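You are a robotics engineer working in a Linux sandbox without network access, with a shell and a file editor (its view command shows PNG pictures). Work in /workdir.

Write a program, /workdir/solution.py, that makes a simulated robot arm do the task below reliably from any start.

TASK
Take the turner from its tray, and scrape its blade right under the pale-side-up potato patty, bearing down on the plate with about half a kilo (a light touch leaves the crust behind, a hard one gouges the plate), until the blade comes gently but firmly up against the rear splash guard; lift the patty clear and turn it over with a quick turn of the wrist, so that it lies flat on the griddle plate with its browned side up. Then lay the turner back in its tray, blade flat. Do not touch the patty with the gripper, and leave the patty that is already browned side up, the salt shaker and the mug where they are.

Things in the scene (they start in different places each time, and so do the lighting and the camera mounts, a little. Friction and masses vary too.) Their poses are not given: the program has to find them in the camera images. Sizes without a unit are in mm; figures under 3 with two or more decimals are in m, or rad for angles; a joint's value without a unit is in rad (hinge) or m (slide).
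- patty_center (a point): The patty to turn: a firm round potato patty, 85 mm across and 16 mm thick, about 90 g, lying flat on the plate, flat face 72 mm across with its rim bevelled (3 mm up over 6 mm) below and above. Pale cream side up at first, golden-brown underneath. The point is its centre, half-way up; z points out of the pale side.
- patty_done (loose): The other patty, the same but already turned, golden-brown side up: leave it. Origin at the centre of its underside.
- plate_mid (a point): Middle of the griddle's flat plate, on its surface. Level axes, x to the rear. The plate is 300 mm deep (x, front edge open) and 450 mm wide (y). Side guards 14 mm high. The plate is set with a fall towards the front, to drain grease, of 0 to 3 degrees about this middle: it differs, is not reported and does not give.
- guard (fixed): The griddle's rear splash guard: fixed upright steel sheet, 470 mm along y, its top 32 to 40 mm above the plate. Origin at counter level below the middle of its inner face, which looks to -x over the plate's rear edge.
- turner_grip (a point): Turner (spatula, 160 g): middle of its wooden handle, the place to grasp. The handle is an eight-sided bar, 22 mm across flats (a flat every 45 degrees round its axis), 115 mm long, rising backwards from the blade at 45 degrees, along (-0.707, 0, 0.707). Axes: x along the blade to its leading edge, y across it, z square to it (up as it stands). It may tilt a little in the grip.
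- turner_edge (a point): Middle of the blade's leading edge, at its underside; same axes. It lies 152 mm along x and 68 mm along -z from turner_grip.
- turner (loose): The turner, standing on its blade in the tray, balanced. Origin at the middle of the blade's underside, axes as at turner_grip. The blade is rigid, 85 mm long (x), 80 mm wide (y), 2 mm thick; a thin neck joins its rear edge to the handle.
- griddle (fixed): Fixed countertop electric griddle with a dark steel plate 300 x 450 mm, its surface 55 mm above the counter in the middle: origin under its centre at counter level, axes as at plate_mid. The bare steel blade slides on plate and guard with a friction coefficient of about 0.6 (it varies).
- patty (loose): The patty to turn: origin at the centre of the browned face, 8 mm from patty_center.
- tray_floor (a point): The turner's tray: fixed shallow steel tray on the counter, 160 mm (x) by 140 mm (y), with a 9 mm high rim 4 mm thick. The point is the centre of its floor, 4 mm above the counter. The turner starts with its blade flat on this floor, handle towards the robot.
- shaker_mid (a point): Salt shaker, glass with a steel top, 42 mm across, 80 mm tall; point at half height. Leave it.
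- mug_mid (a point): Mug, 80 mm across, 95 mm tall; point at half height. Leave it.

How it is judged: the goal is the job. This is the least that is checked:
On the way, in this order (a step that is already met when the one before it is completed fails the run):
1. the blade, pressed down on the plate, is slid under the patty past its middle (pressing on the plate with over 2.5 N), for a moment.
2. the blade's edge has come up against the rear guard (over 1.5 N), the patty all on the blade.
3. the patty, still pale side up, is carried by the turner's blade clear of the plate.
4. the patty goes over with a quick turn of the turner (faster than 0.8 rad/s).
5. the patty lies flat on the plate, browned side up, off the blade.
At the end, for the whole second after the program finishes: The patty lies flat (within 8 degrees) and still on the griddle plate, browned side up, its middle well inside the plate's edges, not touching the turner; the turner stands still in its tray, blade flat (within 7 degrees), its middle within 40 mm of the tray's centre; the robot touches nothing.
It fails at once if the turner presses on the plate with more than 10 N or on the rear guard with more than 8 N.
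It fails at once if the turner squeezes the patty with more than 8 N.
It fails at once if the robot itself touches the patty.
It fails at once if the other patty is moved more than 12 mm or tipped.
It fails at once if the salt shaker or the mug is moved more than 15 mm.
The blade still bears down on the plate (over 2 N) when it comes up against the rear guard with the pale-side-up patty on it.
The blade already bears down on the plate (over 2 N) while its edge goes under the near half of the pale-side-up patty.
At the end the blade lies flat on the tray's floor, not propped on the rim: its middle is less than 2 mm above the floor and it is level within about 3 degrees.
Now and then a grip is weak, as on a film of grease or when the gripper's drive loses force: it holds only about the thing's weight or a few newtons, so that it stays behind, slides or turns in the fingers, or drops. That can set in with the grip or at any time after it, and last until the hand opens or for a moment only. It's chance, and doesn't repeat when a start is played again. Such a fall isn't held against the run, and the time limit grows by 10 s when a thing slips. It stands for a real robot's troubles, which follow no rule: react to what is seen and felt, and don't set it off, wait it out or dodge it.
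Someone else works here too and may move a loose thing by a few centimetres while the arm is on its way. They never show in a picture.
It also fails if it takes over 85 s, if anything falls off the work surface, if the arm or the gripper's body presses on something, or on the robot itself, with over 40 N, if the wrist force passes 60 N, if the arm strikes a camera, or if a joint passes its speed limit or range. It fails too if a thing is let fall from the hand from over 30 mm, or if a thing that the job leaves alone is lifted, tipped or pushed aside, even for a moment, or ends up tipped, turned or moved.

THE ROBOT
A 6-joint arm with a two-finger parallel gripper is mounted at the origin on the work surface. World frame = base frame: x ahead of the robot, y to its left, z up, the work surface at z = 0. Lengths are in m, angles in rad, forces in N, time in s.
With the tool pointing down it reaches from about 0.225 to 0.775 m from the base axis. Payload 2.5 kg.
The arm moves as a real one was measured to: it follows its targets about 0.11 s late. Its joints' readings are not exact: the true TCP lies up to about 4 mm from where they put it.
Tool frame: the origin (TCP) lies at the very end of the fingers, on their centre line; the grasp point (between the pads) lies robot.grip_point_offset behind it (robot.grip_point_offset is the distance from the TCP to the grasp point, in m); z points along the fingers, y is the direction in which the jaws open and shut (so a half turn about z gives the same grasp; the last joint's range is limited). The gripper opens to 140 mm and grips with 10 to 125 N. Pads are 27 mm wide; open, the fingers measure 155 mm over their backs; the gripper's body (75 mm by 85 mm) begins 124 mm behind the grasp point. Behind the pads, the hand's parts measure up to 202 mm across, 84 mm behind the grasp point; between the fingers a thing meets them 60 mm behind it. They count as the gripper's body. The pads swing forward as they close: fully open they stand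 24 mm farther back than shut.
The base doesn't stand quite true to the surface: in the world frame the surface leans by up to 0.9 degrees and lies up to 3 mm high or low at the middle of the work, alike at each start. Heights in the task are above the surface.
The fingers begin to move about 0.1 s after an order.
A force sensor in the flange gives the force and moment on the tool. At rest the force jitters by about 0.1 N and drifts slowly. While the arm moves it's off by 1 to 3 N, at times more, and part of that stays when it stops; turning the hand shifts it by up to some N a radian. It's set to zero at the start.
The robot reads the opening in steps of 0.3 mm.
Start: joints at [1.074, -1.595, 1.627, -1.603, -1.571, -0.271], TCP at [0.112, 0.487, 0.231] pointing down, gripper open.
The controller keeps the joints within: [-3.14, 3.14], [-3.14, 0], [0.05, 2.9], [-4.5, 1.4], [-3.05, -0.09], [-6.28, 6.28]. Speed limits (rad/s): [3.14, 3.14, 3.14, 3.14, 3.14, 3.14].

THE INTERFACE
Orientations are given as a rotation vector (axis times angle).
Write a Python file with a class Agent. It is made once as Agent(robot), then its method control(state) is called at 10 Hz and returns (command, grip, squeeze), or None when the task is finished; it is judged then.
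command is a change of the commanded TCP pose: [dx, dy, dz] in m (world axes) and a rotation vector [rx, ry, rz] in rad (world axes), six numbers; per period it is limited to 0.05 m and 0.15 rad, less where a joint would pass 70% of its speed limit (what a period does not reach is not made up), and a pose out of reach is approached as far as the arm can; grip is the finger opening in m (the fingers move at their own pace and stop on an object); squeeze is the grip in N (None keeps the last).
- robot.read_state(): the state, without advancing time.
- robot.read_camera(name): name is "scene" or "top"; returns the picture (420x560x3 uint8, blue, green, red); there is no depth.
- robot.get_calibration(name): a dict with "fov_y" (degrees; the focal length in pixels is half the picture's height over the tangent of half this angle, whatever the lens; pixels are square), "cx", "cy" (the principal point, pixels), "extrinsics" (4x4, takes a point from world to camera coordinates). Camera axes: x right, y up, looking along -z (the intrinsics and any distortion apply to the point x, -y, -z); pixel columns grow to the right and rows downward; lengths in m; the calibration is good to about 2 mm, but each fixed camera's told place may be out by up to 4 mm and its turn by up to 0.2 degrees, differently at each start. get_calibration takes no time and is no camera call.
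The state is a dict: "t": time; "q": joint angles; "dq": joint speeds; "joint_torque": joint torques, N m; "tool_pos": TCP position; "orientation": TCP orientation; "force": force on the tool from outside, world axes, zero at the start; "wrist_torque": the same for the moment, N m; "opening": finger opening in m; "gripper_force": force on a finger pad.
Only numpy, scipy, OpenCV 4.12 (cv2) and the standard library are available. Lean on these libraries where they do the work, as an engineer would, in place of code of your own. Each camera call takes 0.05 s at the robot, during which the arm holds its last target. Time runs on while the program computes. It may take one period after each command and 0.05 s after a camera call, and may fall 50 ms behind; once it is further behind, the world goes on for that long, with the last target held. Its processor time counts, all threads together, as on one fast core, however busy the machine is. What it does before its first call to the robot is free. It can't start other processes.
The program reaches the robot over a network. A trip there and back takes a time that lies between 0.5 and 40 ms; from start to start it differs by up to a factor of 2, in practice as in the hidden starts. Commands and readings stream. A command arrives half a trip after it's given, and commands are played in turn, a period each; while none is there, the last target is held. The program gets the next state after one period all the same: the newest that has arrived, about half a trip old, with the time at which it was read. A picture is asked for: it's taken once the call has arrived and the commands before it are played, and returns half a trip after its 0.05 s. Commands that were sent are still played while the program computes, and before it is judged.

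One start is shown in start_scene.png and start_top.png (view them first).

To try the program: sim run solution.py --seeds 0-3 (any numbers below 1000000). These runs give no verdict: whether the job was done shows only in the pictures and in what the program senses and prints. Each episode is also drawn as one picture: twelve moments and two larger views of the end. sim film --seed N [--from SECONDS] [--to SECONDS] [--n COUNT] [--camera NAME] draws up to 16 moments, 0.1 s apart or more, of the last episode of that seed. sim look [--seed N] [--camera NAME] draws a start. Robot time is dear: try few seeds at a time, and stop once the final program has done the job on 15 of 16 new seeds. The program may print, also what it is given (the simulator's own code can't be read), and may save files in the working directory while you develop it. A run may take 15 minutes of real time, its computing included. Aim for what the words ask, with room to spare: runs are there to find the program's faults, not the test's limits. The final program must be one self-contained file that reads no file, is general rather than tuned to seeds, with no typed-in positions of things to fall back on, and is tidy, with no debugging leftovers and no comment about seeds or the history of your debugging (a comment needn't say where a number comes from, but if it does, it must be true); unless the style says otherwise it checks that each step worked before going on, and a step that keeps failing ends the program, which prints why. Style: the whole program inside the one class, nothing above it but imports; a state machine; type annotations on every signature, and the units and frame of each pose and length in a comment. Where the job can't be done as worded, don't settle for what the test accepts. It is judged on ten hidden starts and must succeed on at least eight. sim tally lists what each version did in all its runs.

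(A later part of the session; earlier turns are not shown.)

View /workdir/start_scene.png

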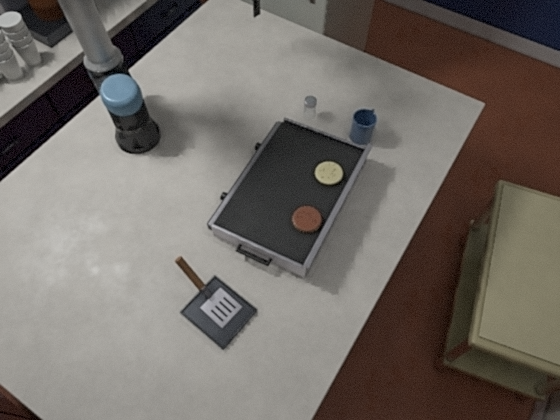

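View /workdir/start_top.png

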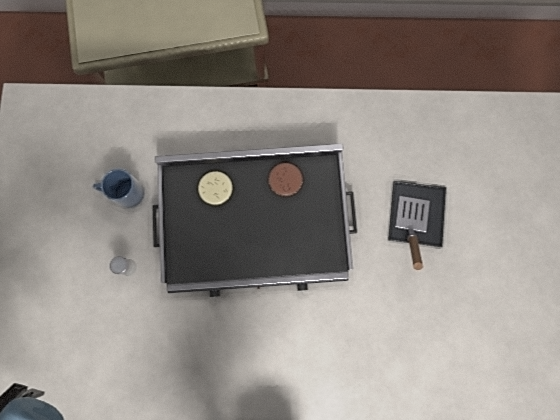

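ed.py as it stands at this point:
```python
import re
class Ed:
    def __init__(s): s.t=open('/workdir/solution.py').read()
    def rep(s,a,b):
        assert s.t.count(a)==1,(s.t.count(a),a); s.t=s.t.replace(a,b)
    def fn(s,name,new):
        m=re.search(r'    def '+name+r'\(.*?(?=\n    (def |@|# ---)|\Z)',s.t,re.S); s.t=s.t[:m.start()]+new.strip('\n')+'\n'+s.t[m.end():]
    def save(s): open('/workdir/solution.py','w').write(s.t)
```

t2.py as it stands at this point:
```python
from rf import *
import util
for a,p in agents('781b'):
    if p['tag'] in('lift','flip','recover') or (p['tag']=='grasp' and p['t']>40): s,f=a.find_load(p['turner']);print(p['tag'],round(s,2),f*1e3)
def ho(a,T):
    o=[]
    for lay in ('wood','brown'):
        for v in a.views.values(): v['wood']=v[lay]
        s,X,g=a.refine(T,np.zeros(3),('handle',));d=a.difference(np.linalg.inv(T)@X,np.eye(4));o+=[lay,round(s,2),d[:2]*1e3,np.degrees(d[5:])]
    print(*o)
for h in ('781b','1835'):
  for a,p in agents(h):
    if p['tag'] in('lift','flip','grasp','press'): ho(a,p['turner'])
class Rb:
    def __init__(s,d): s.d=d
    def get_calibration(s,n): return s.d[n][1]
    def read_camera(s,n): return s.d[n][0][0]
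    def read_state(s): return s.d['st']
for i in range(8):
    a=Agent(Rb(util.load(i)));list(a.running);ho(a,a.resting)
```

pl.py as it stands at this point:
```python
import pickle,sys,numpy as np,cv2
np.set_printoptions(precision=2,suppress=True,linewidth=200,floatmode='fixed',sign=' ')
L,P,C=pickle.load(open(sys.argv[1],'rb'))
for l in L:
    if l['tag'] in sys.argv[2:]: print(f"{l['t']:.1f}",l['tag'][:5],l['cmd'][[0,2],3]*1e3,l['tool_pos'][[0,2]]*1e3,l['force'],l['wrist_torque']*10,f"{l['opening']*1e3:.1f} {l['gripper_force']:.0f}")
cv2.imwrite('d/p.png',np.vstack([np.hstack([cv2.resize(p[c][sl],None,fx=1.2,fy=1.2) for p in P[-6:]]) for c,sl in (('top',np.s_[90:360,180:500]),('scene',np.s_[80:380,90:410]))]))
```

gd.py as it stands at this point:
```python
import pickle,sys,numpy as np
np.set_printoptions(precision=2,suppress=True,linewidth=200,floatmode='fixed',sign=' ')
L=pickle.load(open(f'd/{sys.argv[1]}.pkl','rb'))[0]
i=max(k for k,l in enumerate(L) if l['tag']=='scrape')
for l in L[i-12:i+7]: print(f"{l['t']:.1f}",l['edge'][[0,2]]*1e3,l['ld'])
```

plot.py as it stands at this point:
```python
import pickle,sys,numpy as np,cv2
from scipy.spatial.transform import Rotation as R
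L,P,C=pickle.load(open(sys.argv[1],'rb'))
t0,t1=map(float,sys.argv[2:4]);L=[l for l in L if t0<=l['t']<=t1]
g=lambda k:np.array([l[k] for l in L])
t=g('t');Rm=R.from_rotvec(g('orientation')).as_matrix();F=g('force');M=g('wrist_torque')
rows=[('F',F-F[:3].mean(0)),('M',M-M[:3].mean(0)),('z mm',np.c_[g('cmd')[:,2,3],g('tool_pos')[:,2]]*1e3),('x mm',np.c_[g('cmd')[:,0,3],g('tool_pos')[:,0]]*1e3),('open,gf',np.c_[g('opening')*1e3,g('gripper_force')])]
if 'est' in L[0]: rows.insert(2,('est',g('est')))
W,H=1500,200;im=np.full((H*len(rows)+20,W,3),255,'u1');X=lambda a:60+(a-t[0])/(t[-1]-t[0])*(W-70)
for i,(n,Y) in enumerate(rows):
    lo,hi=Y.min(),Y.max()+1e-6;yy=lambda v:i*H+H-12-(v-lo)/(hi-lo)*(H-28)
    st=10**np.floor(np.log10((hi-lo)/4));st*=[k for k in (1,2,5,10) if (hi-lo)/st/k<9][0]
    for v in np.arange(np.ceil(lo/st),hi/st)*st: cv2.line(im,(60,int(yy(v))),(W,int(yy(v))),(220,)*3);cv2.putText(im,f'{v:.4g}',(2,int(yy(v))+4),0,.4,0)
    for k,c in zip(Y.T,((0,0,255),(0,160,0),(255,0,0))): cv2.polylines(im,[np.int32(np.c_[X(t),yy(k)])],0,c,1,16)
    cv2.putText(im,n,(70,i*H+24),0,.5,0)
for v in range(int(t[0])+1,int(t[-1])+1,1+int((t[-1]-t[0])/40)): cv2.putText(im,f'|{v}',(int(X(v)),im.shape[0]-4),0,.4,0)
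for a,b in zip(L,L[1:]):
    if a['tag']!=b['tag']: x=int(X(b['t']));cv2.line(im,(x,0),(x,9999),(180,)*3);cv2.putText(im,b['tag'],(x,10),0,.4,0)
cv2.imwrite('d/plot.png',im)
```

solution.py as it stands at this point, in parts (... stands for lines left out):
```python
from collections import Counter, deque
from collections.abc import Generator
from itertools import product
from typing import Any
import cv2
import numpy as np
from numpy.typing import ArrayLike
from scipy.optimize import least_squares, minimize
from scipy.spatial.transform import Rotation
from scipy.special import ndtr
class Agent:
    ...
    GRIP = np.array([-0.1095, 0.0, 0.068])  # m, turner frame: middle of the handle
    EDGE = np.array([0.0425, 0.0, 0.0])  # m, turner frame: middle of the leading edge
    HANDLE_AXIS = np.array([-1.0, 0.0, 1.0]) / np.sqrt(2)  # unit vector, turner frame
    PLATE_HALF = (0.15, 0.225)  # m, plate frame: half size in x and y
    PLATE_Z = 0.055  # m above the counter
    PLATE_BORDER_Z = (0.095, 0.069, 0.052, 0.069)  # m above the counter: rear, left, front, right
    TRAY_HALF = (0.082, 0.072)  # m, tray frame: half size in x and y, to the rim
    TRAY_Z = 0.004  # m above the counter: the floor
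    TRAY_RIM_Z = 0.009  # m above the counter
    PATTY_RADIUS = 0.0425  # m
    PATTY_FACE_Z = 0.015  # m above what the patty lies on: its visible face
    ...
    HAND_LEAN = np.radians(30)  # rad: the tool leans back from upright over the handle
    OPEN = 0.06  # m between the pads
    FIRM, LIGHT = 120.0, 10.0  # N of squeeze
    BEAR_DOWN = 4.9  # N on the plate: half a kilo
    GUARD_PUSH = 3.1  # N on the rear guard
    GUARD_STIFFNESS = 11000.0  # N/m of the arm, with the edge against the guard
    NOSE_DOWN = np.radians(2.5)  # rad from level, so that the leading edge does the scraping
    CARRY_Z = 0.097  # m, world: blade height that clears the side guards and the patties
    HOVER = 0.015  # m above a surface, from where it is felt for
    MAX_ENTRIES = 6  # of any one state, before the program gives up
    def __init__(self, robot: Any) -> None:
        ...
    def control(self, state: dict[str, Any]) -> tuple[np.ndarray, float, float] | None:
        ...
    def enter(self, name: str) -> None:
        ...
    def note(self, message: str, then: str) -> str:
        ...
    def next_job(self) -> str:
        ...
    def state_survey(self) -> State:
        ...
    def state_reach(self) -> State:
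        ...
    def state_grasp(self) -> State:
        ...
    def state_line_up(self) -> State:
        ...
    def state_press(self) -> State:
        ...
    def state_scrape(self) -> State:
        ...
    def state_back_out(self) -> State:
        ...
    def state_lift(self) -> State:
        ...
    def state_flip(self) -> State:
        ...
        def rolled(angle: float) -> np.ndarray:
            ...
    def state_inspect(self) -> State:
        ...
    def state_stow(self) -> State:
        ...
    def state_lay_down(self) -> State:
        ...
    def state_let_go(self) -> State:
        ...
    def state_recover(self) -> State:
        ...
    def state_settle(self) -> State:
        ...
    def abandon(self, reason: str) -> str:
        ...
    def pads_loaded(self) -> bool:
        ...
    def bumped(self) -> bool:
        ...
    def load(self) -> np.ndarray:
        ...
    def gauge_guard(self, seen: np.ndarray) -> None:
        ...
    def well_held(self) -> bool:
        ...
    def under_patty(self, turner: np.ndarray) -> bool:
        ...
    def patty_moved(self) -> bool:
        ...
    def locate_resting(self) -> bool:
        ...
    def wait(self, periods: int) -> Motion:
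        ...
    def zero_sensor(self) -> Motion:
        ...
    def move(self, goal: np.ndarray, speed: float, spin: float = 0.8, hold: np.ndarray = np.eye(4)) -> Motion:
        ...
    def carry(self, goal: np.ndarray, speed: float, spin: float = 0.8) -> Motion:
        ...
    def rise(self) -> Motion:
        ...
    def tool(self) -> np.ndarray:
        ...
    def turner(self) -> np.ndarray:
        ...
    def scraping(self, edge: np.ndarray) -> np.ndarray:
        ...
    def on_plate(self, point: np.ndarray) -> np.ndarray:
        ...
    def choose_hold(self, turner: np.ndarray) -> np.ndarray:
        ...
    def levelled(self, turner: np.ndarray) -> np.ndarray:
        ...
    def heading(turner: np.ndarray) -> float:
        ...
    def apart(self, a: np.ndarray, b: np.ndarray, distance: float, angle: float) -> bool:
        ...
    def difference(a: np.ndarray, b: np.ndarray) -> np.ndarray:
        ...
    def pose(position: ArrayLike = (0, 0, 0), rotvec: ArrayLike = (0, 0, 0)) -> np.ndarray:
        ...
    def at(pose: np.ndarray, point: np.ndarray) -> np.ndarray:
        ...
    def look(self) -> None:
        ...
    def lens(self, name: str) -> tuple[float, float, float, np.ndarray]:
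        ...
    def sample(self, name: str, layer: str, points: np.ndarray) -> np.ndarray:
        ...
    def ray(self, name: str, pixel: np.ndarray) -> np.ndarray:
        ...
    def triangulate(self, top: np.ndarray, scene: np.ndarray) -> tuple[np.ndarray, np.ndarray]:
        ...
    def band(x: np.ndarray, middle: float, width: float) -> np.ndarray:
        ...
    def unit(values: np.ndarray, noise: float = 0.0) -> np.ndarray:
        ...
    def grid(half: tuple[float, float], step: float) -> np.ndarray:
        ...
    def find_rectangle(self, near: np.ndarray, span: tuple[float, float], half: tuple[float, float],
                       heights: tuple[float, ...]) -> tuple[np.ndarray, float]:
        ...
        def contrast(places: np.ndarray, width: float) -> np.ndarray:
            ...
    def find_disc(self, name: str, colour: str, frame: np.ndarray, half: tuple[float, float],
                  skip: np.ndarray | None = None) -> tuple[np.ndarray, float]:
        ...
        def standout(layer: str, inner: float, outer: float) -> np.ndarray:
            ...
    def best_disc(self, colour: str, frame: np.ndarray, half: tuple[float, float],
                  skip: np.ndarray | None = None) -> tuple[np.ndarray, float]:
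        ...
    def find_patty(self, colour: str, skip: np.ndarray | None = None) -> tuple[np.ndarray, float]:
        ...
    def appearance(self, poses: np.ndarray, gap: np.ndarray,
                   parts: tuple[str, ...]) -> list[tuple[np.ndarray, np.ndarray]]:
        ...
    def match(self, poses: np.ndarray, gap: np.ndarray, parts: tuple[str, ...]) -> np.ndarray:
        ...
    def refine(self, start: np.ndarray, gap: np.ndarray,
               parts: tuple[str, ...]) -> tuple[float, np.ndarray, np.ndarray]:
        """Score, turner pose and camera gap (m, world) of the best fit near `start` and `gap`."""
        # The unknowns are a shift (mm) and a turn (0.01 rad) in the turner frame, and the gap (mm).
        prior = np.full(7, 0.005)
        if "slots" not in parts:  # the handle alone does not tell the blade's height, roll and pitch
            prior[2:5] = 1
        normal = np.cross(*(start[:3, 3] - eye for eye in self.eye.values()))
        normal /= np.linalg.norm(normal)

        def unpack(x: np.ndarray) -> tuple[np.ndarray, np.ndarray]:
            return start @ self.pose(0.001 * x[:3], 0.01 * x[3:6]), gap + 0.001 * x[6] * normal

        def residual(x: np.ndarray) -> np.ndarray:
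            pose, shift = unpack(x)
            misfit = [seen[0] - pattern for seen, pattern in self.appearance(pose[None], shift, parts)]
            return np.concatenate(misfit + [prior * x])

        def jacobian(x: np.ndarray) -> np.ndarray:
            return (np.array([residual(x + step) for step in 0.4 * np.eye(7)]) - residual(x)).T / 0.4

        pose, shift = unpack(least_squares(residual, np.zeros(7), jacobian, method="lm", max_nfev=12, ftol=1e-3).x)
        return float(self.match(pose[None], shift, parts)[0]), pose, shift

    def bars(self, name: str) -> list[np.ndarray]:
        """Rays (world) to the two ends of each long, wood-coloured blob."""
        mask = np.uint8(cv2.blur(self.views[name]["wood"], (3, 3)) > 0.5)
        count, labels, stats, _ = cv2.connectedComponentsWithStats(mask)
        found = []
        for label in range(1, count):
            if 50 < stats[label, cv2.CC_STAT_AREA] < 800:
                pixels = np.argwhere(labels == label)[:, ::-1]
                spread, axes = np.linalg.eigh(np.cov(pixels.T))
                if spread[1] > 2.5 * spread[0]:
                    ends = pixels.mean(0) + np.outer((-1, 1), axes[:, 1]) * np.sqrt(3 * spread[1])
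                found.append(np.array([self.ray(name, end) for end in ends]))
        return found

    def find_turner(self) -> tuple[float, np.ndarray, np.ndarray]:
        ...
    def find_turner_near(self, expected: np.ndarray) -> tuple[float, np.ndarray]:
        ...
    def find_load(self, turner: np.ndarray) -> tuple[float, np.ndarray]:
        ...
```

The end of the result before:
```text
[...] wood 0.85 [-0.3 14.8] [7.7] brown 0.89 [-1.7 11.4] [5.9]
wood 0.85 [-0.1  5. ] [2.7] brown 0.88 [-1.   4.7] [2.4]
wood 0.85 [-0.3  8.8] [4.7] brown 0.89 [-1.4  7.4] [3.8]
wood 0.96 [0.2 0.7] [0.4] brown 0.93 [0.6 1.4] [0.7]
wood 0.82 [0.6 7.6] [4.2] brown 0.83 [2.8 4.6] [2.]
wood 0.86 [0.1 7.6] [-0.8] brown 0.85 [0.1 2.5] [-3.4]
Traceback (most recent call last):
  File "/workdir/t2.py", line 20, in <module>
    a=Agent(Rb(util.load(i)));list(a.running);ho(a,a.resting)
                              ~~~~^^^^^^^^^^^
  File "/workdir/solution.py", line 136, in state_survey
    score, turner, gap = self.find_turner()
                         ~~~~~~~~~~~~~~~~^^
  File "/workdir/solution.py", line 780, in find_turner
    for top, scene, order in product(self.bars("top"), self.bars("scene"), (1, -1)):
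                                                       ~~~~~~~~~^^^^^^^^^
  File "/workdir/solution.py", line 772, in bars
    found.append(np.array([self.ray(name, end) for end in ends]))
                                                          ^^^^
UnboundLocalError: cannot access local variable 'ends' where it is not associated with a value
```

```bash
cd /workdir; python3 - <<'E'
from ed import *
e=Ed()
e.rep("\n                found.append(np.array([self.ray","\n                    found.append(np.array([self.ray")
e.rep("prior[2:5] = 1","prior[2:6] = 1");e.rep("does not tell the blade's height, roll and pitch","tells only the shift along the blade's plane")
e.save()
E
python3 t2.py | tail -8; cat solution.py devtail.py > dev.py; sim run dev.py --seeds 1-2
```

```text
wood 0.94 [0.  1.3] [0.] brown 0.94 [-2.   1.5] [0.]
wood 0.96 [0.5 1. ] [0.] brown 0.94 [-0.9  1. ] [0.]
wood 0.93 [0.5 0.8] [0.] brown 0.95 [-0.7  1.2] [-0.]
wood 0.97 [0.1 0.2] [0.] brown 0.94 [0.7 0.6] [-0.]
wood 0.93 [-0.5  0.2] [0.] brown 0.93 [-2.   0.7] [-0.]
wood 0.93 [-0.   1.3] [0.] brown 0.94 [-1.2  1.6] [-0.]
wood 0.93 [-0.2  1.1] [0.] brown 0.91 [-2.8  0.9] [0.]
wood 0.93 [0.6 0.8] [0.] brown 0.93 [0.8 1.2] [-0.]
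seed 1: ran (69.07 s, 1.4 s of it while the program computed)
  peaks (forces smoothed over 0.04 s; joint_speed as a share of its limit): {'wrist_N': 11.15, 'joint_speed': 0.57}
  printed:
      5.3 grasp 0.96 [ 0.  -0.2  1.1] [-0.3  0.   0.1]
      6.9 recover 0.96 [-0.1  0.6  0.4] [ 0.   0.2 -0.2]
    6.9 s: the grip is not sound: standing the turner down
      13.1 grasp 0.96 [-0.6 -0.5  1.3] [ 0.1  0.5 -0.3]
      14.7 recover 0.96 [-0.7  0.4 -0.1] [ 0.1  0.7 -0.2]
    14.7 s: the grip is not sound: standing the turner down
      20.9 grasp 0.96 [-0.3 -0.3  1.3] [-0.2  0.4  0.1]
      22.8 grasp 0.96 [-0.3  0.8  0.7] [-0.3  0.8  0. ]
      26.9 line_up 0.96 [0.4 1.2 1.4] [0.1 2.9 1.3]
      34.2 press 0.95 [0.7 0.4 0.3] [-0.1  1.   0.4]
      51.6 lift 1.13 [-2.5  0.  -3.8] [-0.  2. -0.]
      53.4 flip 0.95 [-1.1  0.  -1.8] [ 0.   0.9 -0. ]
      58.6 inspect 0.93 [-1.3 -3.3  3.2] [0.1 3.4 1. ]
      61.7 stow 0.96 [ 2.   1.  -3.1] [-0.6  0.5 -0.1]
    67.6 s: finished
    1835 survey@0.0 reach@0.1 grasp@3.8 recover@6.5 settle@6.9 let_go@9.3 reach@11.1 grasp@11.6 recover@14.3 settle@14.7 let_go@17.1 reach@18.9 grasp@19.4 line_up@22.8 press@26.9 scrape@34.2 lift@49.9 flip@51.6 inspect@58.5 stow@58.6 lay_down@63.2 let_go@65.8 end@67.6
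      N 3.3..6.5 dragmax 10.5 past guard 2.6 z0 49.3 z1 53.1 patty [-28.   23.6] other [ 80. -91.] tray [0.4 0.7 4. ]
seed 2: ran (52.27 s, 0.98 s of it while the program computed)
  peaks (forces smoothed over 0.04 s; joint_speed as a share of its limit): {'wrist_N': 9.41, 'joint_speed': 0.58}
  printed:
      5.5 grasp 0.91 [ 0.2 -0.8  1.6] [-1.4 -0.6 -0.1]
      7.5 grasp 0.93 [-0.1  1.9  1. ] [-0.8  0.2 -0.7]
      10.7 line_up 0.92 [-0.8  2.  -1.6] [-1.5  1.7 -0.6]
      17.6 press 0.88 [ 1.  -0.3  1.7] [-1.1  1.4  0.1]
      34.9 lift 1.05 [-2.9 -0.  -4.5] [-0.   2.4  0. ]
      37.1 flip 1.07 [-3.8  0.  -5.7] [-0.  3.  0.]
      42.3 inspect 0.94 [-3.6  1.6 -0.5] [0.7 5.3 0.1]
      45.0 stow 0.94 [ 1.7 -4.3  0.7] [-0.5 -0.4 -0.7]
    50.8 s: finished
    8d99 survey@0.0 reach@0.1 grasp@4.0 line_up@7.5 press@10.7 scrape@17.6 lift@33.2 flip@34.9 inspect@42.2 stow@42.3 lay_down@46.5 let_go@49.0 end@50.8
      N 3.4..6.4 dragmax 9.3 past guard 2.5 z0 51.8 z1 57.0 patty [-28.  -86.4] other [ 79.2 104.8] tray [-0.6  2.1  3.7]
seed 1 drawn, picture: /workdir/pics/film_17_1.png
seed 2 drawn, picture: /workdir/pics/film_17_2.png
2 run
```

```bash
cd /workdir; python3 pl.py d/1835.pkl grasp recover | sed -n '16,30p;45,56p'; python3 gd.py 1835; python3 plot.py d/1835.pkl 32 51;  cp d/plot.png d/plot2.png; python3 plot.py d/8d99.pkl 16 50; sim film --seed 2 --from 37.7 --to 39.2 --n 16
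```

View /workdir/d/plot.png

View /workdir/d/plot2.png

```text
5.6 grasp [ 463.76   61.52] [ 463.76   61.52] [-5.00  1.34 -0.54] [ 0.40  9.49 -0.07] 60.0 0
5.7 grasp [ 463.76   61.52] [ 463.76   61.52] [-5.23  1.17 -0.51] [ 0.37  9.48 -0.20] 41.7 0
5.8 grasp [ 463.76   61.52] [ 463.77   61.54] [-5.48  2.96  0.78] [ 6.56  7.42  4.05] 20.3 117
5.9 grasp [ 463.76   61.52] [ 463.85   61.54] [-5.71  2.31  0.31] [ 5.09  8.03  3.04] 20.3 117
6.0 grasp [ 463.76   61.52] [ 463.86   61.55] [-6.00  2.24  0.57] [ 5.06  7.98  2.92] 20.3 117
6.1 grasp [ 463.76   61.52] [ 463.86   61.55] [-5.62  2.61  0.50] [ 5.03  8.03  2.94] 20.3 117
6.2 grasp [ 463.76   61.52] [ 463.85   61.55] [-5.63  2.53  0.15] [ 4.92  8.08  3.06] 20.3 117
6.3 grasp [ 463.76   62.21] [ 463.86   61.55] [-6.07  2.88  0.40] [ 4.92  7.98  2.92] 20.3 117
6.4 grasp [ 463.76   64.71] [ 463.85   61.61] [-4.98  2.79 -0.17] [ 4.39  8.05  2.37] 20.3 117
6.5 recov [ 462.76   67.71] [ 463.69   62.17] [-5.32  1.11 -2.91] [ 0.33 13.69 -0.32] 20.3 117
6.6 recov [ 462.76   67.71] [ 463.45   64.14] [-4.54  0.96 -2.91] [ 0.47 13.44 -0.10] 20.3 117
6.7 recov [ 462.76   67.71] [ 462.91   66.67] [-5.63  0.26 -2.35] [ 0.39 13.25 -0.34] 20.3 117
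6.8 recov [ 462.76   67.71] [ 462.69   67.43] [-5.17  0.76 -3.22] [ 0.51 13.45 -0.23] 20.3 117
11.6 grasp [ 413.51  147.90] [ 413.14  148.57] [-4.17  0.33 -1.65] [ 0.54  9.77 -0.20] 60.0 0
11.8 grasp [ 415.12  145.08] [ 413.18  148.49] [-4.68  0.13 -1.74] [ 0.48  9.72 -0.27] 60.0 0
13.5 grasp [ 463.35   62.15] [ 463.35   62.14] [-5.10  0.34 -1.14] [ 0.48  9.51 -0.32] 41.7 0
13.6 grasp [ 463.35   62.15] [ 463.36   62.18] [-5.69  2.16  0.13] [ 6.99  8.29  4.16] 20.3 117
13.7 grasp [ 463.35   62.15] [ 463.44   62.17] [-5.49  1.69  0.33] [ 5.62  8.52  3.23] 20.3 117
13.8 grasp [ 463.35   62.15] [ 463.44   62.18] [-5.77  1.77 -0.21] [ 5.53  8.62  3.14] 20.3 117
13.9 grasp [ 463.35   62.15] [ 463.44   62.17] [-5.62  1.81 -0.07] [ 5.49  8.62  3.17] 20.3 117
14.0 grasp [ 463.35   62.15] [ 463.44   62.17] [-5.61  1.85  0.29] [ 5.51  8.68  3.17] 20.3 117
14.1 grasp [ 463.35   62.84] [ 463.44   62.18] [-6.05  1.81  0.14] [ 5.50  8.63  3.22] 20.3 117
14.2 grasp [ 463.35   65.34] [ 463.43   62.24] [-5.21  1.93 -0.60] [ 4.73  8.51  2.69] 20.3 117
14.3 recov [ 462.36   68.34] [ 463.28   62.79] [-5.71  0.41 -2.88] [ 0.44 13.82 -0.41] 20.3 117
14.4 recov [ 462.36   68.34] [ 463.05   64.76] [-5.81  0.77 -4.24] [ 0.64 13.47 -0.24] 20.3 117
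14.5 recov [ 462.36   68.34] [ 462.50   67.29] [-5.31  1.08 -2.90] [ 0.46 13.24 -0.38] 20.3 117
14.6 recov [ 462.36   68.34] [ 462.28   68.05] [-5.32  1.17 -3.18] [ 0.53 13.45 -0.18] 20.3 117
48.6 [ 152.28   52.83] [-9.90 -0.53  5.78  0.06  1.59 -0.02]
48.7 [ 152.34   52.85] [-9.10 -0.15  4.85  0.06  1.41 -0.00]
48.8 [ 152.39   52.87] [-8.50  0.04  4.79  0.07  1.39  0.00]
48.9 [ 152.35   52.91] [-9.38  0.03  5.54  0.05  1.59 -0.01]
49.0 [ 152.36   52.95] [-9.87 -0.35  5.39  0.06  1.66 -0.01]
49.1 [ 152.41   52.97] [-8.31 -0.62  4.80  0.06  1.47 -0.00]
49.2 [ 152.47   52.98] [-8.26 -0.23  4.51  0.07  1.46 -0.00]
49.3 [ 152.41   53.01] [-9.41 -0.12  5.30  0.07  1.66 -0.02]
49.4 [ 152.42   53.04] [-9.49 -0.36  5.15  0.06  1.73 -0.02]
49.5 [ 152.48   53.04] [-8.77 -0.31  4.10  0.08  1.51 -0.01]
49.6 [ 152.52   53.04] [-8.29 -0.24  4.58  0.07  1.52 -0.01]
49.7 [ 152.46   53.07] [-9.83 -0.30  4.99  0.08  1.75 -0.01]
49.8 [ 152.46   53.11] [-10.03  -0.29   5.46   0.08   1.79  -0.02]
49.9 [ 152.46   53.11] [-8.64 -0.23  4.84  0.09  1.58 -0.01]
50.0 [ 152.46   53.11] [-5.40 -0.31  2.79  0.08  1.03 -0.00]
50.1 [ 152.46   53.11] [-0.06 -0.63 -0.61 -0.01  0.07 -0.01]
50.2 [ 152.46   53.11] [-0.24 -0.65 -0.65 -0.01  0.25 -0.01]
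50.3 [ 152.46   53.11] [-0.14 -0.62 -1.00 -0.00  0.26 -0.00]
50.4 [ 152.46   53.11] [-0.17 -0.27 -0.27 -0.00  0.27 -0.01]
picture: /workdir/pics/part_1_2.png
```

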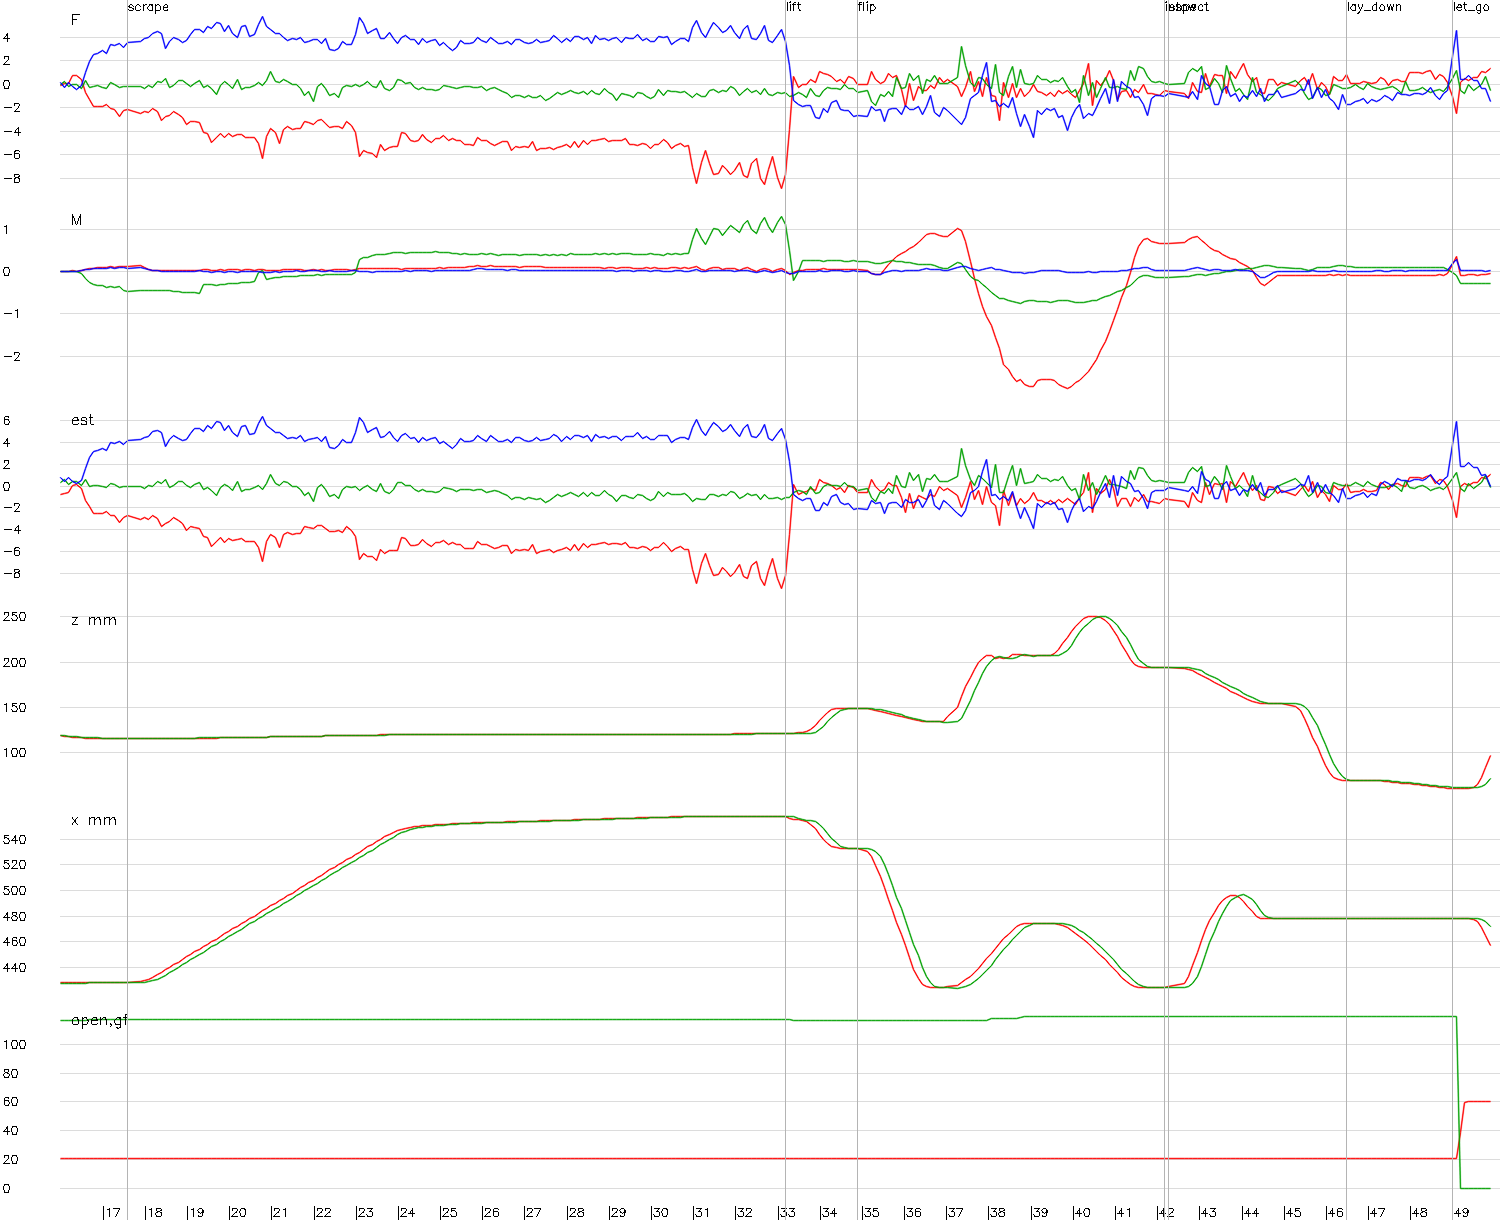

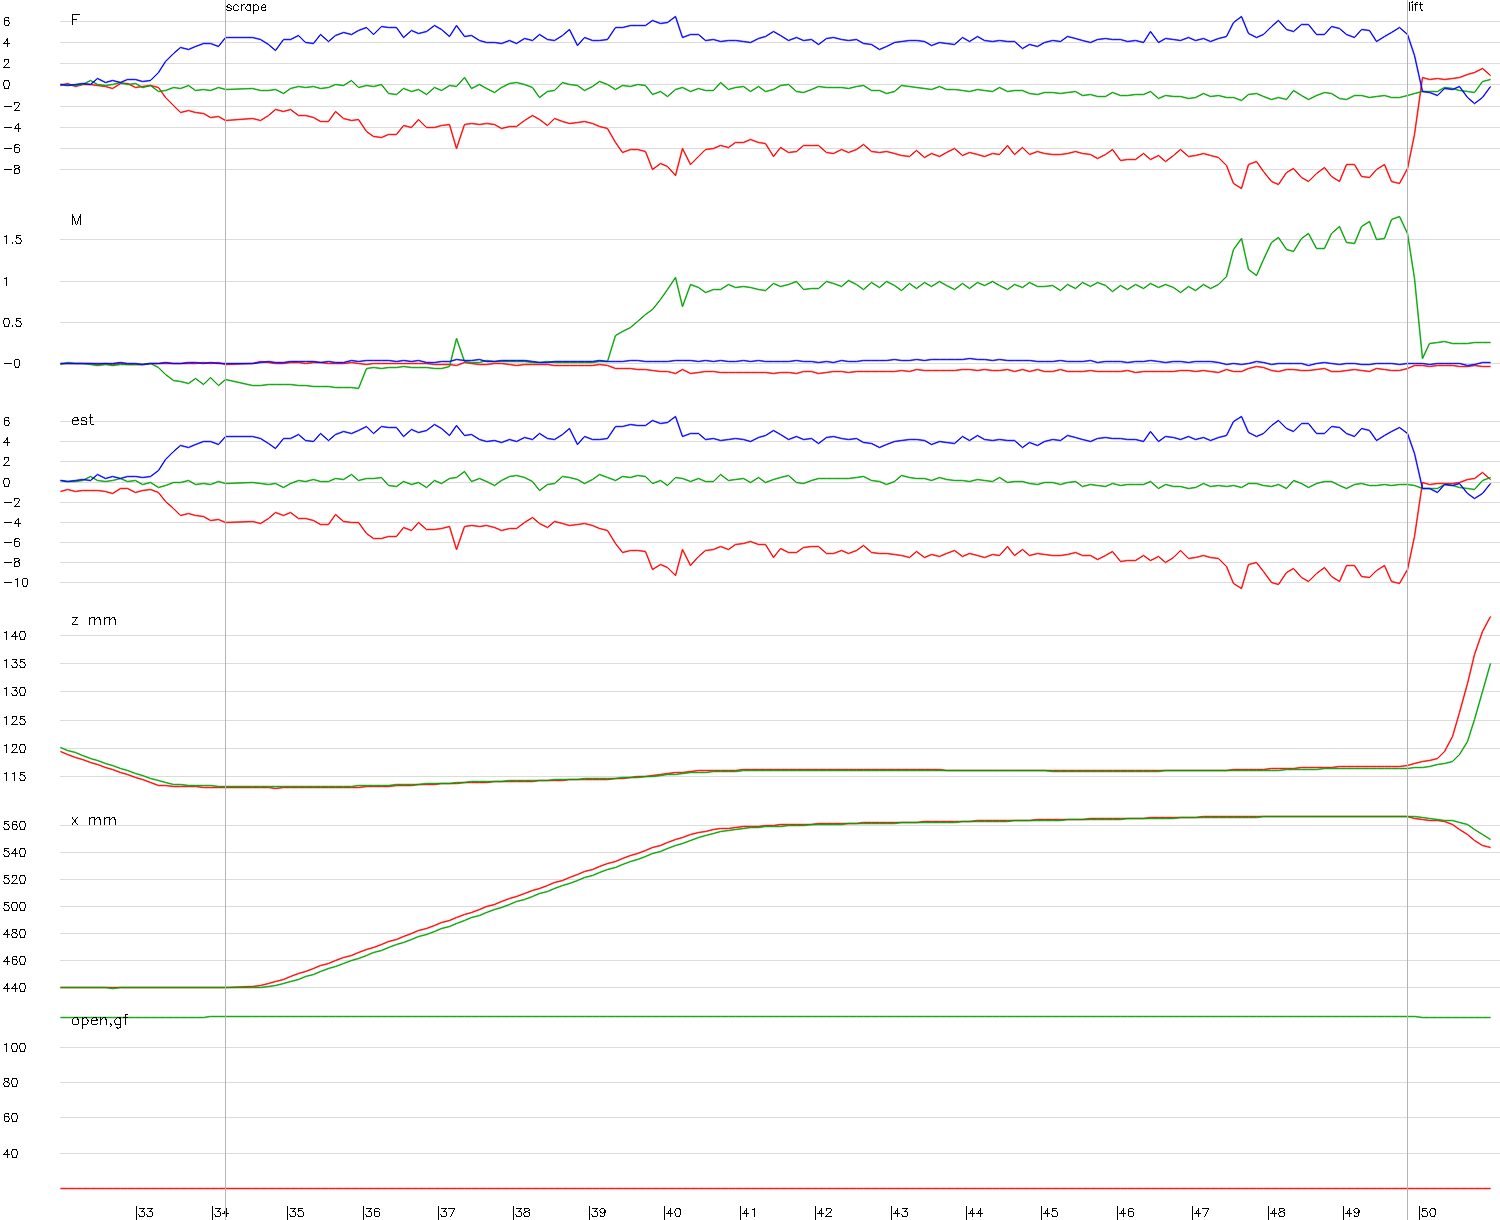

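View /workdir/pics/part_1_2.png

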